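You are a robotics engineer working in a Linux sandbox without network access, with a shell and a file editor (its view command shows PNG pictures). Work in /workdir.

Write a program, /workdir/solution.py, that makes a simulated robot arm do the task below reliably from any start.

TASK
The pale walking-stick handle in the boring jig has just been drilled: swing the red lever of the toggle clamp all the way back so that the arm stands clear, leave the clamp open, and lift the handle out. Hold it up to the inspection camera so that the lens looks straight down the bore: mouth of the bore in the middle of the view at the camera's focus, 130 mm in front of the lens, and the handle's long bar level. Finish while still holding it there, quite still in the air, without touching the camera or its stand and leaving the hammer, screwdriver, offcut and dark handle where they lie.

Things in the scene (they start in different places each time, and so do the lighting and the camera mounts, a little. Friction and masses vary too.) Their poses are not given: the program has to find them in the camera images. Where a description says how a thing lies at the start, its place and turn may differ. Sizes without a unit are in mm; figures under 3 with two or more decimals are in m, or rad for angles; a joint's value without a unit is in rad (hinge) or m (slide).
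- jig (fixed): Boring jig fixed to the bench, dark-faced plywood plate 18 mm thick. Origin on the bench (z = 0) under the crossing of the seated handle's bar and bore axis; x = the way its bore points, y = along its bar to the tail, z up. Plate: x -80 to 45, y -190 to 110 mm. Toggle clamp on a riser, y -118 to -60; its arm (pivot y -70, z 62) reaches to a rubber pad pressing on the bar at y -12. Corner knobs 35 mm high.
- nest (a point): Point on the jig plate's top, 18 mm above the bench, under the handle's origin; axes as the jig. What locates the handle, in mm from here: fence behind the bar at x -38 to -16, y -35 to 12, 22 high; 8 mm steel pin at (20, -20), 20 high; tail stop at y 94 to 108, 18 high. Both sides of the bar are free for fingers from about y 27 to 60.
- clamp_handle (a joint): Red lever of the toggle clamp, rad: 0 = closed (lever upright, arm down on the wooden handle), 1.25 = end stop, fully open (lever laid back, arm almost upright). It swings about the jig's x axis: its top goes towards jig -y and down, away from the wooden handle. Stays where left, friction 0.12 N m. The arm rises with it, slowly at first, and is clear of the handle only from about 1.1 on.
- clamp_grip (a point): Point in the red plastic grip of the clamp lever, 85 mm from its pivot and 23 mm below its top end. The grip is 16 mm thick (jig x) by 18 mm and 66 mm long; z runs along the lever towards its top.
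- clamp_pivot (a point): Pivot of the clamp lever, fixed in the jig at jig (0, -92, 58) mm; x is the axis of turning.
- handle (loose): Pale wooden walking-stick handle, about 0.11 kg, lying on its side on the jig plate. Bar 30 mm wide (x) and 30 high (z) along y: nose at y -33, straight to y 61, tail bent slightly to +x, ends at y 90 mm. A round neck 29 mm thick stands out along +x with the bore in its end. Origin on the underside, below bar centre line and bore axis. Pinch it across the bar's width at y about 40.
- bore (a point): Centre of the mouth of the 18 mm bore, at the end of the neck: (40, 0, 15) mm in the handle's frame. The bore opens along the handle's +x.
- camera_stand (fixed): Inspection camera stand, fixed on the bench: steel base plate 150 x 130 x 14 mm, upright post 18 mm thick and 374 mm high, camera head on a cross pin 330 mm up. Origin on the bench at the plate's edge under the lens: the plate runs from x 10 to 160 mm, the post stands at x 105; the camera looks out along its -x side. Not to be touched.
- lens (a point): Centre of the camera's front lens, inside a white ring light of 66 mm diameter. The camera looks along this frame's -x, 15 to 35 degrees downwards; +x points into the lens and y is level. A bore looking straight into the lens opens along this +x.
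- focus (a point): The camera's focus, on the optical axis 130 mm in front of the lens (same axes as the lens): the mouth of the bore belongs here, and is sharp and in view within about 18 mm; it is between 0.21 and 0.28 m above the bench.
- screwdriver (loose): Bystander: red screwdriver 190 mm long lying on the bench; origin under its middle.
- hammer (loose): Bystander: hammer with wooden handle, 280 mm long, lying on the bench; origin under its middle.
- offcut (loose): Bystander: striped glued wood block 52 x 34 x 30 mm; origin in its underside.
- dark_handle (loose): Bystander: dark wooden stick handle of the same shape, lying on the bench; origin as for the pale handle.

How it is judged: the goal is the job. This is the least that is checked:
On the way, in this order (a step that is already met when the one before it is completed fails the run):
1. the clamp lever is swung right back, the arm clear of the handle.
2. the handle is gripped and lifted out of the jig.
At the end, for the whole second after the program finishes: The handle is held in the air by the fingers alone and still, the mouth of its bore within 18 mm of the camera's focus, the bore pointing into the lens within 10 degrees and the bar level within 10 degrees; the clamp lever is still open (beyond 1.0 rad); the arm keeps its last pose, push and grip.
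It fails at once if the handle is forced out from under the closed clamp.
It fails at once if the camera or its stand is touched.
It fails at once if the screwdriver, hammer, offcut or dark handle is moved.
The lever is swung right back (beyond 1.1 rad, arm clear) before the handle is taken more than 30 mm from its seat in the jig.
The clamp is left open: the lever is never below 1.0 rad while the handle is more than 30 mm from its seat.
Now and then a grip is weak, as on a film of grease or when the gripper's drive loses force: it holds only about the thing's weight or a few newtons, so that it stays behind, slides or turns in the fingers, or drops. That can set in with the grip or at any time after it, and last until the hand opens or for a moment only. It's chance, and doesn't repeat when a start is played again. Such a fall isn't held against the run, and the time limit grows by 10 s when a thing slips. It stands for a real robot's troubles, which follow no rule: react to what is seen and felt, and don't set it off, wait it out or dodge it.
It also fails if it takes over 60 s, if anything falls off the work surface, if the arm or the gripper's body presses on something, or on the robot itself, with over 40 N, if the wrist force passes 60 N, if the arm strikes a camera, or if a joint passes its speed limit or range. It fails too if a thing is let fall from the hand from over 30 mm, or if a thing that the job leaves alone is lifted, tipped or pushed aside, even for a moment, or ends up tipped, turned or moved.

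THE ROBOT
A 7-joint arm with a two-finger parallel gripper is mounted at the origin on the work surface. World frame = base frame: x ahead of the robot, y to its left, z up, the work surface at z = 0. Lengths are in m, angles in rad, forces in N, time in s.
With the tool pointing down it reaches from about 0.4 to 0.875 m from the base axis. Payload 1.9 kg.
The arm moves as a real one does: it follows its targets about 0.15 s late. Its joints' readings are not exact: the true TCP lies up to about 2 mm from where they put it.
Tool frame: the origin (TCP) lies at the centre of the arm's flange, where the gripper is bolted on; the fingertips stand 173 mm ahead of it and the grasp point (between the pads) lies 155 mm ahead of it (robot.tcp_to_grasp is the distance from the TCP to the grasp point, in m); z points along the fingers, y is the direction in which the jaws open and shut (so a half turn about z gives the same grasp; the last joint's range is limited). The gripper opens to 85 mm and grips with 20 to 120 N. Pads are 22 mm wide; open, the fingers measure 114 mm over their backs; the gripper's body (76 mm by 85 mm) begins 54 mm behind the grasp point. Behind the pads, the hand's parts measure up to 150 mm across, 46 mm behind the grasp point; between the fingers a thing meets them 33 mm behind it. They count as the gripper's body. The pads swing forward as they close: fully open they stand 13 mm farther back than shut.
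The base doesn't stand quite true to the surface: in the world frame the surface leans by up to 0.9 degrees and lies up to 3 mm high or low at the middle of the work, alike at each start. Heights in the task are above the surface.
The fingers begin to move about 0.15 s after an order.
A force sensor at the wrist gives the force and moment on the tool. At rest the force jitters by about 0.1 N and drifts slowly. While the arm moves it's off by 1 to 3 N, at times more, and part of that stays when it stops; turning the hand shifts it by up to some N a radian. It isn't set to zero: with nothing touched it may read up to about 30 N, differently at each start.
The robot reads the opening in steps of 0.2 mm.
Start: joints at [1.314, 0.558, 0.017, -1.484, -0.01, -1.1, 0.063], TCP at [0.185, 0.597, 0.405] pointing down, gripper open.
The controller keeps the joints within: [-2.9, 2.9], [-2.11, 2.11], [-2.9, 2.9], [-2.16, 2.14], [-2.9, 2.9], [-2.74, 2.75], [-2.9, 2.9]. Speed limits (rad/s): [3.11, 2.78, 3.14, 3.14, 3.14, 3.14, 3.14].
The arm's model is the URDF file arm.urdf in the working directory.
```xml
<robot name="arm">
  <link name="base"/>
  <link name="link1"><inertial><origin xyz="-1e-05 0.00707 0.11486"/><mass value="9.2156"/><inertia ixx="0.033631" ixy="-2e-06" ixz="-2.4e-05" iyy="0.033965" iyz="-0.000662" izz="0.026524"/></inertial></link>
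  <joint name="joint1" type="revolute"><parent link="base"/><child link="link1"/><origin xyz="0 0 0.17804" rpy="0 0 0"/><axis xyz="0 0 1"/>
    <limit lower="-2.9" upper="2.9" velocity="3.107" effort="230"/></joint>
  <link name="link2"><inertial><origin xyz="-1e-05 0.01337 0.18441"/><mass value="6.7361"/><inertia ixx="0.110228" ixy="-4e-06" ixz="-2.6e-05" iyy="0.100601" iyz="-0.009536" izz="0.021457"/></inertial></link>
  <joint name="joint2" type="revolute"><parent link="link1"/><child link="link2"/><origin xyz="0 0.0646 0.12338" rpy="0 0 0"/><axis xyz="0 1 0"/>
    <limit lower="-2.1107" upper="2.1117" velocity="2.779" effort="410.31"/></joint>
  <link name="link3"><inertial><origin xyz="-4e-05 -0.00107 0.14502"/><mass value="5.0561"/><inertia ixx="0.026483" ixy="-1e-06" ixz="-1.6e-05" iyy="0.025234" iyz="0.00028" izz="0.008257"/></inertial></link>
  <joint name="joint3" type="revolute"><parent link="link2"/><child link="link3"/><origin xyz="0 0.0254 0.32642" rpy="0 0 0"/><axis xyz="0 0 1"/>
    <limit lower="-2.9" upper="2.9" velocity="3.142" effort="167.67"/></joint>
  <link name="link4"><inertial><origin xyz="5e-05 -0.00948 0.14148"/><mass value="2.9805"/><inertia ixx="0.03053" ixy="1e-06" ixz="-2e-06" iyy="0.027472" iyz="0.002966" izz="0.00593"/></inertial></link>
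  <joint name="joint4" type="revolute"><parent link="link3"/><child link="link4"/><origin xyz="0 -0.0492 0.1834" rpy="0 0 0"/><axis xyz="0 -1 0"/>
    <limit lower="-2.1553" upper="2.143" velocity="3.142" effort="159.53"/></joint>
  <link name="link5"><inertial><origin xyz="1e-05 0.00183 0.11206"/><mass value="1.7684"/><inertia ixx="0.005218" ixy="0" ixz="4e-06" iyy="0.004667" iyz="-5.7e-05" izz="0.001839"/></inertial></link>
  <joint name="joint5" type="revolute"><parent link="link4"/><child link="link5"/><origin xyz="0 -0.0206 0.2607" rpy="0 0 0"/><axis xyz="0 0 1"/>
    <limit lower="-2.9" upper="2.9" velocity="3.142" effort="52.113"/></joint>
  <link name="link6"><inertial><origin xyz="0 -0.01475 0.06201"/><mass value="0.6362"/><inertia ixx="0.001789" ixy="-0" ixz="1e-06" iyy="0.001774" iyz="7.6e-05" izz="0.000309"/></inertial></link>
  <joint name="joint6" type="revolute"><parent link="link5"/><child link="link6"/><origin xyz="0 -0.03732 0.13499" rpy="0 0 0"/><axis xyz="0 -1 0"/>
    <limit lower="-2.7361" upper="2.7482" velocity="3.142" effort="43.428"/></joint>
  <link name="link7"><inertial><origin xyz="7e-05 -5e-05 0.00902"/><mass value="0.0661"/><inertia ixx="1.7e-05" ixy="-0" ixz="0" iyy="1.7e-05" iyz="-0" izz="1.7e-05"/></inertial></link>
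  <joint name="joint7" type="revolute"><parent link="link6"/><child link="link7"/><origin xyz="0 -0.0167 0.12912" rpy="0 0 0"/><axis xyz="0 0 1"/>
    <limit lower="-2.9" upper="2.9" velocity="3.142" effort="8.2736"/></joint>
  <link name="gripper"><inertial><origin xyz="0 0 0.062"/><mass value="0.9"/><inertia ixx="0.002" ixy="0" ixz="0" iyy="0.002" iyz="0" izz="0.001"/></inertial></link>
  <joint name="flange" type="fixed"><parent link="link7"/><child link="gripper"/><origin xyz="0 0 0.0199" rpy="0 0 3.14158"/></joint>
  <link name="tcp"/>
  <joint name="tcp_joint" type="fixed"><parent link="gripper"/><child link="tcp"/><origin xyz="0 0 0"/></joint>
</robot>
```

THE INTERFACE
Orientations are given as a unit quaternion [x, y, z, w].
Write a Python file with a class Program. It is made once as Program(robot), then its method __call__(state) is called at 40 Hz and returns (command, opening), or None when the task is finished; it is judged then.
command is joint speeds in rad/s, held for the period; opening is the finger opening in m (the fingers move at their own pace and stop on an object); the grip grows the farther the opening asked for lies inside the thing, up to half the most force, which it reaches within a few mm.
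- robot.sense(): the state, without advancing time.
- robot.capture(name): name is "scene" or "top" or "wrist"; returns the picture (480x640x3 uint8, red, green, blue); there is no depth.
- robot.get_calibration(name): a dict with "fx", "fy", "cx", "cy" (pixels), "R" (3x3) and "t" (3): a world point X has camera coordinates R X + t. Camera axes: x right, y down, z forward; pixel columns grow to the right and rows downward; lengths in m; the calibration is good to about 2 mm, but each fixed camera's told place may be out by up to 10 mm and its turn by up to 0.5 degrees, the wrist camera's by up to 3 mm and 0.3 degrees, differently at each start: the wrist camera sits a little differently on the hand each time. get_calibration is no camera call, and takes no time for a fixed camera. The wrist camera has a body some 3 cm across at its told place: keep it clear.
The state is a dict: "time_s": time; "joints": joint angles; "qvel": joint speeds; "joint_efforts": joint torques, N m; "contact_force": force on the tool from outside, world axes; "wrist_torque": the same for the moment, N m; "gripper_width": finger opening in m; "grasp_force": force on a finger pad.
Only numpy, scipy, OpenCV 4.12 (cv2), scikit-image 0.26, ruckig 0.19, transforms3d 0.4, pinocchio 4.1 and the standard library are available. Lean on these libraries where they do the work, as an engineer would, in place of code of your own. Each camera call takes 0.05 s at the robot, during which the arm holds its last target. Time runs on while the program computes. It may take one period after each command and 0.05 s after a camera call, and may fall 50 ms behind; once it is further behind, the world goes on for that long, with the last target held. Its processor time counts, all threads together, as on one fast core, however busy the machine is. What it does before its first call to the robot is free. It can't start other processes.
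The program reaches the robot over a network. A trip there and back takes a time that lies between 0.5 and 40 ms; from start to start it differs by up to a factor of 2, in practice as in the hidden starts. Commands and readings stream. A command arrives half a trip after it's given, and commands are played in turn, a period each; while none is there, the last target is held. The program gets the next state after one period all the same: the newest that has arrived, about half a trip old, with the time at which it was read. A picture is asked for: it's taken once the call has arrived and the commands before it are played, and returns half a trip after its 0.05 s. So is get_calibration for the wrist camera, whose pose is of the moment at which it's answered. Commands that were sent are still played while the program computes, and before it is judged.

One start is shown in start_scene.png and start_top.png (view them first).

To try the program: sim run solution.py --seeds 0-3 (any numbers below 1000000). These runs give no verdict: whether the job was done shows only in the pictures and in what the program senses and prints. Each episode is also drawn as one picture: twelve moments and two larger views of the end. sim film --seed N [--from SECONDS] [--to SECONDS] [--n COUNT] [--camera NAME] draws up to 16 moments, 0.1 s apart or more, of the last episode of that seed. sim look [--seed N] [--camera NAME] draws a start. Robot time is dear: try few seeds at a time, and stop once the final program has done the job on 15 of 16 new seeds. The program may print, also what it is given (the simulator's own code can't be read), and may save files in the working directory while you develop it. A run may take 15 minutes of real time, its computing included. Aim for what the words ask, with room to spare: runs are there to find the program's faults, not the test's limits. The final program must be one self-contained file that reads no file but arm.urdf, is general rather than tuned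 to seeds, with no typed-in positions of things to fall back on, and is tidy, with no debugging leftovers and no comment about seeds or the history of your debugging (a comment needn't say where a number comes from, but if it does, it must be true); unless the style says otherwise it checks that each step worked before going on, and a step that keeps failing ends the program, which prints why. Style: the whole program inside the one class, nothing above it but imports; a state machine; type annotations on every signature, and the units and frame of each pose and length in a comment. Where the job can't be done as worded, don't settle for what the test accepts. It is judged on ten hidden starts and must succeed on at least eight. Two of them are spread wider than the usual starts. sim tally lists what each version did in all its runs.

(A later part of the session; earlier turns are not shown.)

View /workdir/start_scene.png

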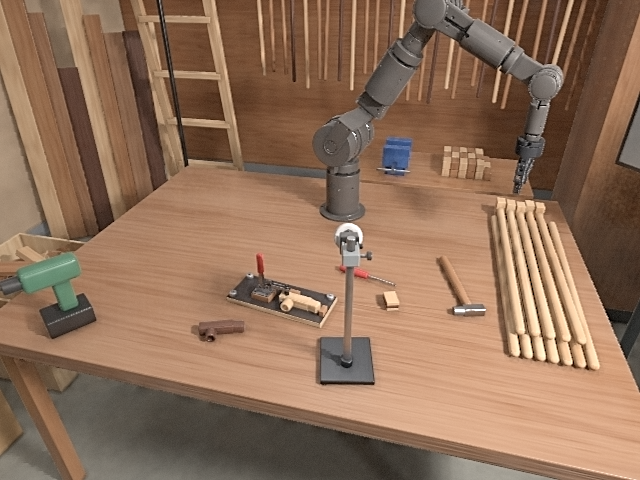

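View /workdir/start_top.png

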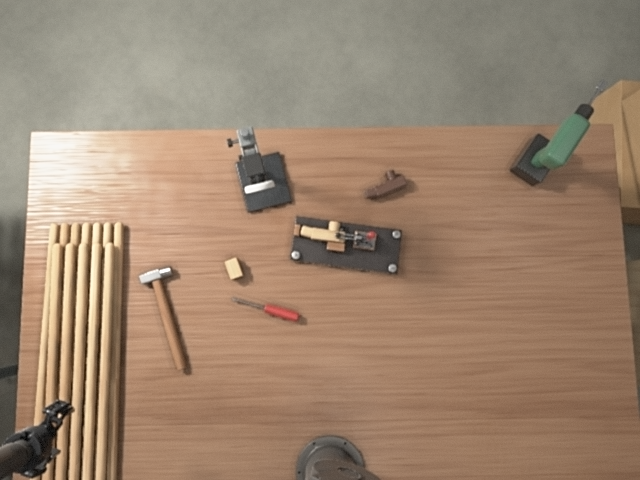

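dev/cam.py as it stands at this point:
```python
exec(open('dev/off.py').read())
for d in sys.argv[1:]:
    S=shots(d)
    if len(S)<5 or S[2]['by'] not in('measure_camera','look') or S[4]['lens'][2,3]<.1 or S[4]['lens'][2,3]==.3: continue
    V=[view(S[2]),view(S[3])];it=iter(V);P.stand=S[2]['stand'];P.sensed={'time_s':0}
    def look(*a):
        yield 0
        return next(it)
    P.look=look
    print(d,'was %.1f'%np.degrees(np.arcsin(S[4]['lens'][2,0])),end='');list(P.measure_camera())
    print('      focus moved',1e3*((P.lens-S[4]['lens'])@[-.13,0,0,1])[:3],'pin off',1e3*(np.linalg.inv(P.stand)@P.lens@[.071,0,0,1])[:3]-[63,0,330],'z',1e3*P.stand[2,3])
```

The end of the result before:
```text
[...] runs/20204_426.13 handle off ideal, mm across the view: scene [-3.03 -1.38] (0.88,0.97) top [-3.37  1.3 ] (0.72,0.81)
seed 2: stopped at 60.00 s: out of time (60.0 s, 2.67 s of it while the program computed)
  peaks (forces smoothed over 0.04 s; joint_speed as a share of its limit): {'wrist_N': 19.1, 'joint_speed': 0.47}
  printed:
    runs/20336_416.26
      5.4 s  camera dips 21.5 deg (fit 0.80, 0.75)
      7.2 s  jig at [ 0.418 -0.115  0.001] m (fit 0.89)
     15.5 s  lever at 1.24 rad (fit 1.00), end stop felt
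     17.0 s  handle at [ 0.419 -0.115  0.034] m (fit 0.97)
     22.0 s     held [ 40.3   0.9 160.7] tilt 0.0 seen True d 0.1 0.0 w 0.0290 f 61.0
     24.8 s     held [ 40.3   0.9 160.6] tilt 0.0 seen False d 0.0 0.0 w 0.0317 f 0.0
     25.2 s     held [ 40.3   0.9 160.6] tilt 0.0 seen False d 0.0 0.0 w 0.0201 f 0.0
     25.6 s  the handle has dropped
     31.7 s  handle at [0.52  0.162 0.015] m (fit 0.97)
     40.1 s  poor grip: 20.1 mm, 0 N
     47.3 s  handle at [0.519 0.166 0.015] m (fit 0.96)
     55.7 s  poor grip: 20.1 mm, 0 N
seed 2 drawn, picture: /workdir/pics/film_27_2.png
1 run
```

```bash
cd /workdir; sim film --seed 2 --from 36 --to 40.4 --n 12 --camera wrist; python - <<'E'
exec(open('dev/off.py').read())
d=glob.glob('runs/20336*')[0];L=log(d)
for l in L[::5]:
    if 35<l['time_s']<40.2: print(round(l['time_s'],2),1e3*(P.forward(l['joints'])@[0,0,.173,1])[:3],P.forward(l['joints'])[:3,1],round(l['op']*1e3,1),l['gripper_width'],round(l['grasp_force'],1),l['contact_force'])
o=[]
for d in ['runs/20110_433.10','runs/20150_416.26']:
  S=shots(d);s=S[5]
  o+=[draw(view(S[i]),P.place(s['lens'],P.head_shape),4,r) for i,r in((2,(290,40,470,210)),(3,(220,50,400,220)))]
mont(o,2,'m2.png')
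E
```

View /workdir/m2.png

```text
picture: /workdir/pics/part_1_2.png
35.12 [541.96 178.73  81.27] [0.16 0.98 0.09] 52.0 0.051959 0.0 [ -0.52  -2.3  -13.57]
35.25 [543.4  176.4   78.49] [0.01 1.   0.02] 52.0 0.051959 0.0 [ -0.19  -3.05 -11.31]
35.38 [544.25 174.87  76.62] [-0.08  1.   -0.03] 52.0 0.051959 0.0 [ -1.63  -1.18 -10.88]
35.5 [544.54 174.09  75.9 ] [-0.12  0.99 -0.05] 52.0 0.051959 0.0 [ -0.84  -1.77 -11.34]
35.62 [542.45 171.6   74.58] [-0.13  0.99 -0.06] 52.0 0.051959 0.0 [ -0.86  -1.93 -11.77]
35.75 [540.68 170.39  73.24] [-0.13  0.99 -0.06] 52.0 0.051959 0.0 [ -0.29  -2.36 -11.45]
35.88 [539.73 170.04  72.5 ] [-0.13  0.99 -0.06] 52.0 0.051959 0.0 [ -0.43  -1.95 -11.31]
36.0 [539.3  169.79  72.22] [-0.13  0.99 -0.06] 52.0 0.051959 0.0 [ -0.42  -2.23 -11.13]
36.12 [539.43 169.75  71.76] [-0.13  0.99 -0.06] 52.0 0.051959 0.0 [ -0.64  -1.98 -11.63]
36.25 [539.91 169.76  70.41] [-0.13  0.99 -0.06] 52.0 0.051959 0.0 [ -0.63  -1.84 -11.43]
36.38 [540.73 169.09  68.73] [-0.14  0.99 -0.07] 52.0 0.051959 0.0 [ -1.17  -2.   -11.09]
36.5 [541.45 169.17  66.19] [-0.14  0.99 -0.07] 52.0 0.051959 0.0 [ -1.26  -2.51 -11.65]
36.62 [542.19 169.42  63.65] [-0.14  0.99 -0.06] 52.0 0.051959 0.0 [ -0.91  -2.53 -11.54]
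36.75 [543.04 169.26  61.41] [-0.14  0.99 -0.06] 52.0 0.051959 0.0 [ -1.1   -2.53 -11.  ]
36.88 [543.82 169.29  59.22] [-0.14  0.99 -0.06] 52.0 0.051959 0.0 [ -0.24  -2.6  -11.7 ]
37.0 [544.57 169.4   57.06] [-0.14  0.99 -0.06] 52.0 0.051959 0.0 [ -0.61  -1.84 -11.38]
37.12 [545.32 169.51  54.92] [-0.14  0.99 -0.06] 52.0 0.051959 0.0 [  0.04  -2.16 -11.12]
37.25 [546.06 169.6   52.79] [-0.14  0.99 -0.06] 52.0 0.051959 0.0 [ -0.76  -2.2  -11.69]
37.38 [546.81 169.67  50.67] [-0.14  0.99 -0.06] 52.0 0.051959 0.0 [ -1.33  -1.18 -11.21]
37.5 [547.55 169.72  48.54] [-0.14  0.99 -0.06] 52.0 0.051959 0.0 [ -0.57  -2.33 -11.43]
37.62 [548.3  169.77  46.42] [-0.14  0.99 -0.06] 52.0 0.051959 0.0 [ -0.73  -2.69 -10.79]
37.75 [549.03 169.81  44.29] [-0.14  0.99 -0.06] 52.0 0.051959 0.0 [ -0.43  -2.15 -11.7 ]
37.88 [549.55 169.77  42.41] [-0.14  0.99 -0.06] 52.0 0.051959 0.0 [ -0.94  -2.7  -10.72]
38.0 [549.76 169.72  41.78] [-0.14  0.99 -0.06] 52.0 0.051959 0.0 [ -0.82  -2.45 -10.98]
38.12 [549.85 169.79  41.82] [-0.14  0.99 -0.06] 31.0 0.051959 0.0 [ -0.78  -2.52 -11.24]
38.25 [549.86 169.82  41.82] [-0.14  0.99 -0.06] 31.0 0.046161 0.0 [ -0.85  -2.36 -11.29]
38.38 [549.86 169.83  41.82] [-0.14  0.99 -0.06] 30.8 0.03122 0.0 [ -0.78  -2.45 -11.34]
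38.5 [549.86 169.84  41.82] [-0.14  0.99 -0.06] 30.3 0.030997 0.0 [ -0.88  -2.44 -11.26]
38.62 [549.86 169.84  41.82] [-0.14  0.99 -0.06] 29.8 0.030551 0.0 [ -0.7   -2.62 -11.41]
38.75 [549.86 169.83  41.82] [-0.14  0.99 -0.06] 29.3 0.030105 0.1 [ -0.73  -2.6  -11.29]
38.88 [549.86 169.83  41.82] [-0.14  0.99 -0.06] 28.8 0.029436 0.1 [ -0.65  -2.68 -11.06]
39.0 [549.86 169.83  41.82] [-0.14  0.99 -0.06] 28.3 0.02899 0.1 [ -0.76  -2.6  -11.14]
39.12 [549.86 169.83  41.82] [-0.14  0.99 -0.06] 27.8 0.028544 0.1 [ -0.73  -2.55 -11.1 ]
39.25 [549.86 169.83  41.82] [-0.14  0.99 -0.06] 27.3 0.028098 0.1 [ -0.69  -2.72 -10.95]
39.38 [549.86 169.83  41.82] [-0.14  0.99 -0.06] 26.9 0.027429 0.1 [ -0.7   -2.71 -10.87]
39.5 [549.87 169.83  41.82] [-0.14  0.99 -0.06] 26.9 0.026983 0.2 [ -0.74  -2.71 -10.9 ]
39.62 [549.86 169.83  41.82] [-0.14  0.99 -0.06] 26.9 0.026983 0.2 [ -0.71  -2.75 -10.95]
39.75 [549.63 169.74  41.93] [-0.14  0.99 -0.06] 26.9 0.026983 0.1 [ -0.51  -2.43 -11.16]
39.88 [549.24 169.8   43.33] [-0.15  0.99 -0.06] 20.0 0.026983 0.0 [ -0.67  -2.18 -11.42]
40.0 [549.34 170.01  44.55] [-0.14  0.99 -0.05] 20.0 0.020293 0.0 [ -1.14  -2.21 -11.39]
40.12 [549.3  170.02  44.88] [-0.14  0.99 -0.05] 52.0 0.02007 0.0 [ -0.95  -2.37 -11.57]
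```

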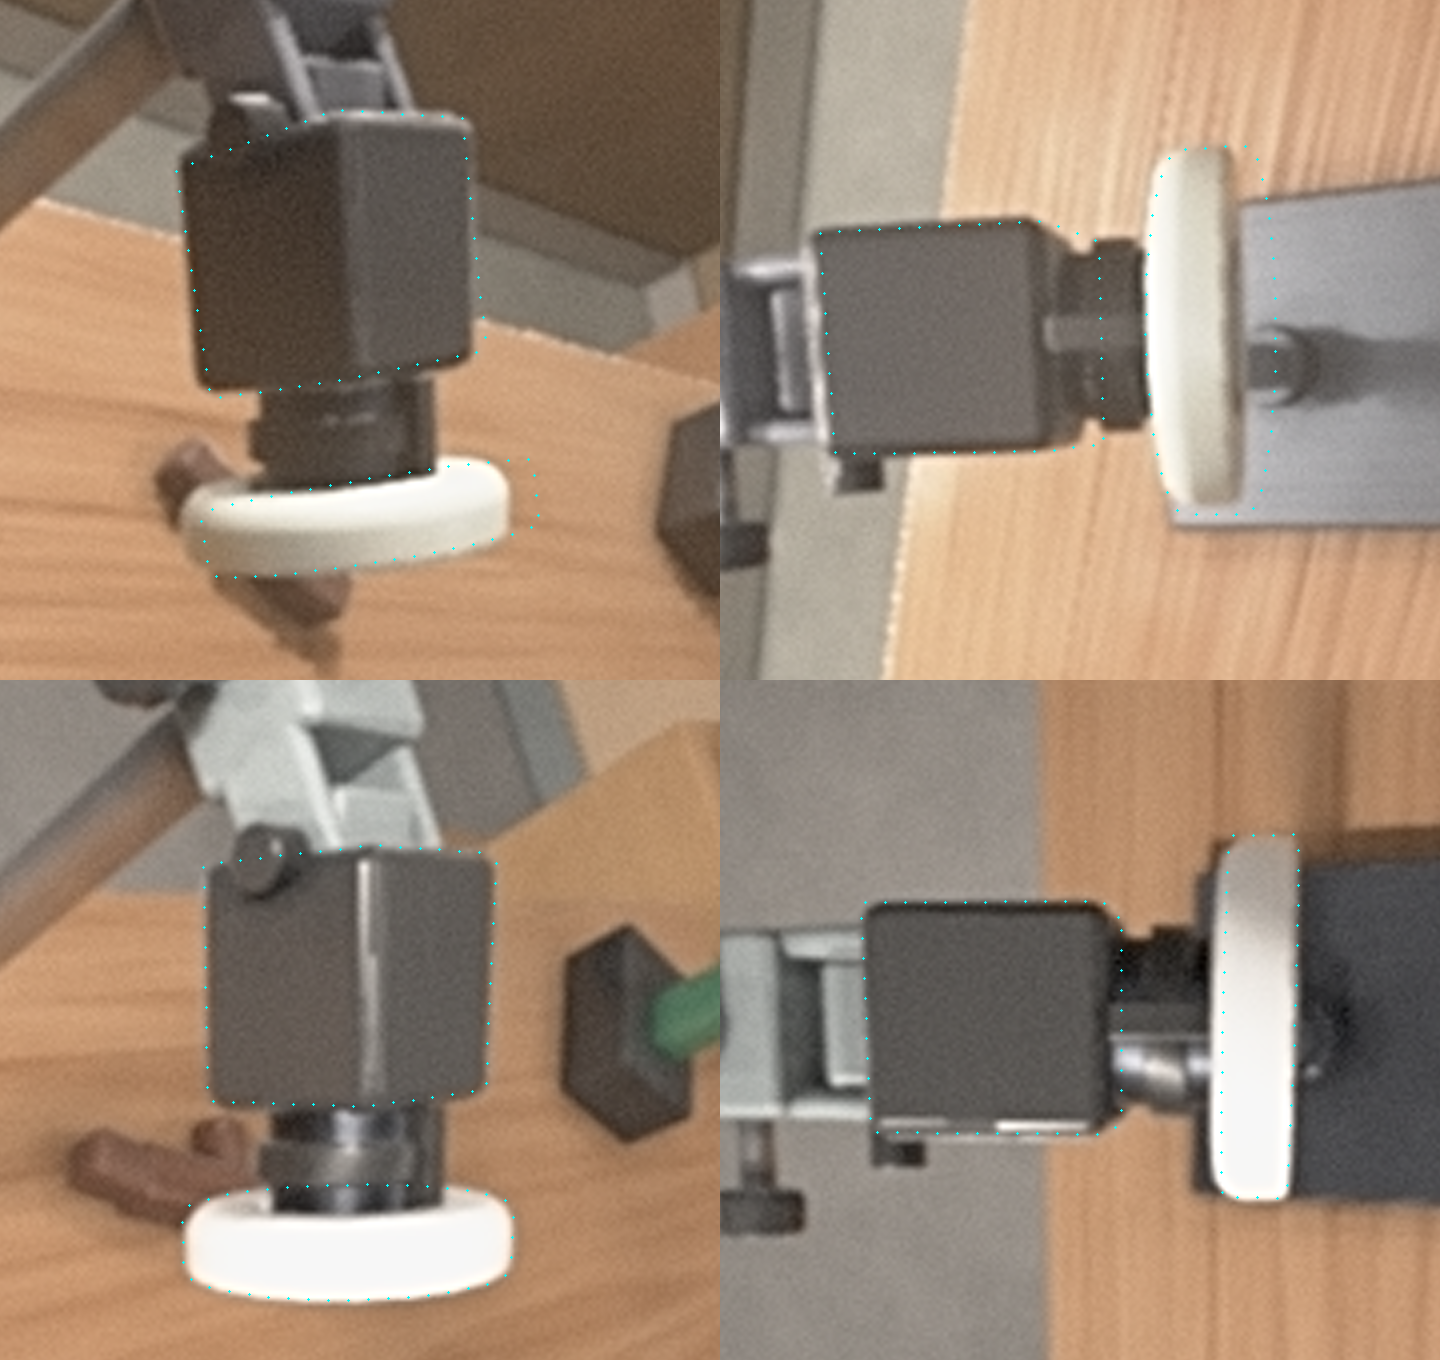

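```bash
cd /workdir; cat > dev/hd.py <<'E'
exec(open('dev/off.py').read())
import time
sets=[]
for d in sorted(glob.glob('runs/*')):
    S=shots(d)
    if len(S)>5 and .1<S[4]['lens'][2,3]!=.3 and d[-6:] not in [n[-6:] for n,_,_ in sets]: sets.append((d,[view(S[2]),view(S[3])],S[4]['stand']))
ring=np.vstack([P.cylinder((0,12.5),31),P.cylinder((2,10.5),33)]);body=P.box((33.5,77.5),(-20,20),(-19,19),2);barrel=P.cylinder((12,34),15)
for d,V,st in sets:
    for v in V:
        f=cv2.GaussianBlur(v.image.astype(np.float32),(0,0),.7)/100
        v.cues['any']=np.ascontiguousarray(np.dstack([f[...,0]*.7,f[...,2]*.7,(f[...,2]-f[...,0])*1.2]))
    lens=lambda p:st@P.pose(p[:3]+P.HEAD_PIN,(0,-p[3],p[4]))@P.pose((-.071,0,0))
    print(d)
    for nm,sh in dict(signed=[(ring,'white'),(body,'dark'),(barrel,'dark')],any=[(ring,'any'),(body,'any'),(barrel,'any')],mix=[(ring,'any'),(body,'dark'),(barrel,'dark')]).items():
        t=time.process_time()
        R_=sorted([P.fit(V,lambda p:P.place(lens(p),sh),np.array((0,0,0,a,0)),(.003,.003,.003,.1,.02),10) for a in np.radians(np.arange(13,38,2))],key=lambda r:-r[1])
        print(f'  {nm:7}',' '.join(f'{np.degrees(r[0][3]):.1f}/{r[1]:.2f}' for r in R_[:6]),R_[0][0]*[1e3,1e3,1e3,0,57],round(time.process_time()-t,2))
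E
python dev/hd.py
```

```text
runs/19498_416.35
  signed  31.6/0.87 31.8/0.86 31.9/0.86 32.0/0.86 31.9/0.86 31.7/0.86 [ 0.24  2.64 -1.15  0.   -0.12] 0.1
  any     31.8/0.89 31.9/0.89 31.8/0.89 31.9/0.88 31.9/0.88 31.8/0.88 [ 0.18  2.7  -0.99  0.   -0.06] 0.11
  mix     31.6/0.87 31.9/0.87 31.9/0.87 31.8/0.86 31.8/0.86 31.4/0.85 [ 0.22  2.63 -1.17  0.   -0.14] 0.1
runs/20036_408.98
  signed  17.7/0.86 17.9/0.85 18.0/0.85 17.8/0.84 18.0/0.83 17.7/0.82 [-0.05  1.67 -0.32  0.   -0.2 ] 0.1
  any     18.0/0.87 17.7/0.84 17.4/0.84 17.6/0.84 17.5/0.84 17.3/0.84 [-0.06  1.86 -0.03  0.   -0.06] 0.1
  mix     17.7/0.86 17.7/0.86 17.9/0.85 17.6/0.85 17.6/0.85 17.5/0.85 [-0.06  1.69 -0.31  0.   -0.12] 0.1
runs/20036_431.76
  signed  13.9/0.74 13.8/0.73 14.2/0.71 14.3/0.71 16.2/0.69 14.0/0.69 [ 0.12  2.14 -0.05  0.   -0.65] 0.1
  any     13.6/0.76 13.4/0.75 13.4/0.75 13.6/0.74 13.7/0.73 13.8/0.73 [-0.05  2.19 -0.14  0.   -0.44] 0.1
  mix     13.5/0.77 13.4/0.76 13.5/0.76 13.6/0.75 13.6/0.75 14.4/0.74 [ 0.01  2.14 -0.22  0.   -0.48] 0.1
runs/20037_414.07
  signed  14.4/0.91 14.7/0.91 14.3/0.90 14.3/0.90 14.5/0.90 14.4/0.90 [-0.51  0.89  1.24  0.    0.12] 0.1
  any     14.4/0.91 14.4/0.91 14.4/0.91 14.2/0.90 14.3/0.90 14.4/0.89 [-0.57  1.    1.38  0.    0.11] 0.11
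  mix     14.3/0.92 14.3/0.92 14.2/0.92 14.3/0.92 14.5/0.91 14.4/0.91 [-0.54  0.93  1.23  0.    0.03] 0.1
runs/20037_415.39
  signed  19.2/0.84 19.3/0.82 19.5/0.81 19.4/0.81 19.4/0.81 19.5/0.80 [2.15 1.44 0.01 0.   0.16] 0.1
  any     19.3/0.86 19.2/0.86 19.1/0.85 19.1/0.85 19.2/0.84 19.3/0.84 [2.06 1.72 0.12 0.   0.39] 0.1
  mix     19.4/0.87 19.3/0.86 19.0/0.86 19.5/0.85 19.3/0.85 19.1/0.83 [2.13 1.54 0.1  0.   0.31] 0.1
runs/20110_433.10
  signed  20.4/0.62 20.3/0.61 20.2/0.61 20.6/0.59 20.1/0.58 20.3/0.58 [ 3.72  0.85 -1.78  0.    0.16] 0.1
  any     21.3/0.75 21.4/0.73 21.4/0.73 21.2/0.72 21.4/0.72 21.0/0.72 [ 4.28  1.05 -1.04  0.    0.82] 0.1
  mix     21.8/0.75 21.7/0.74 21.0/0.72 23.0/0.71 21.7/0.70 21.3/0.69 [ 3.98  1.05 -1.02  0.    1.1 ] 0.1
runs/20150_416.26
  signed  23.6/0.86 22.9/0.85 23.5/0.85 23.6/0.85 23.0/0.85 23.3/0.85 [-0.2   3.1  -0.27  0.    0.09] 0.1
  any     23.5/0.85 23.5/0.85 22.3/0.85 23.6/0.85 23.5/0.84 23.1/0.84 [-0.24  3.09 -0.36  0.   -0.  ] 0.11
  mix     23.5/0.85 23.5/0.85 23.6/0.85 23.5/0.85 23.5/0.85 23.4/0.85 [-0.25  3.04 -0.3   0.   -0.02] 0.1
runs/20204_426.13
  signed  23.9/0.79 24.2/0.79 24.1/0.79 24.0/0.78 24.1/0.78 23.8/0.78 [ 1.52  1.81 -1.3   0.    0.29] 0.1
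  any     23.3/0.82 23.6/0.82 23.9/0.81 23.7/0.81 23.7/0.81 23.7/0.81 [ 1.33  2.   -1.32  0.    0.05] 0.1
  mix     23.7/0.83 23.4/0.82 23.4/0.82 23.5/0.82 23.7/0.81 23.5/0.81 [ 1.35  1.79 -1.37  0.   -0.02] 0.1
```

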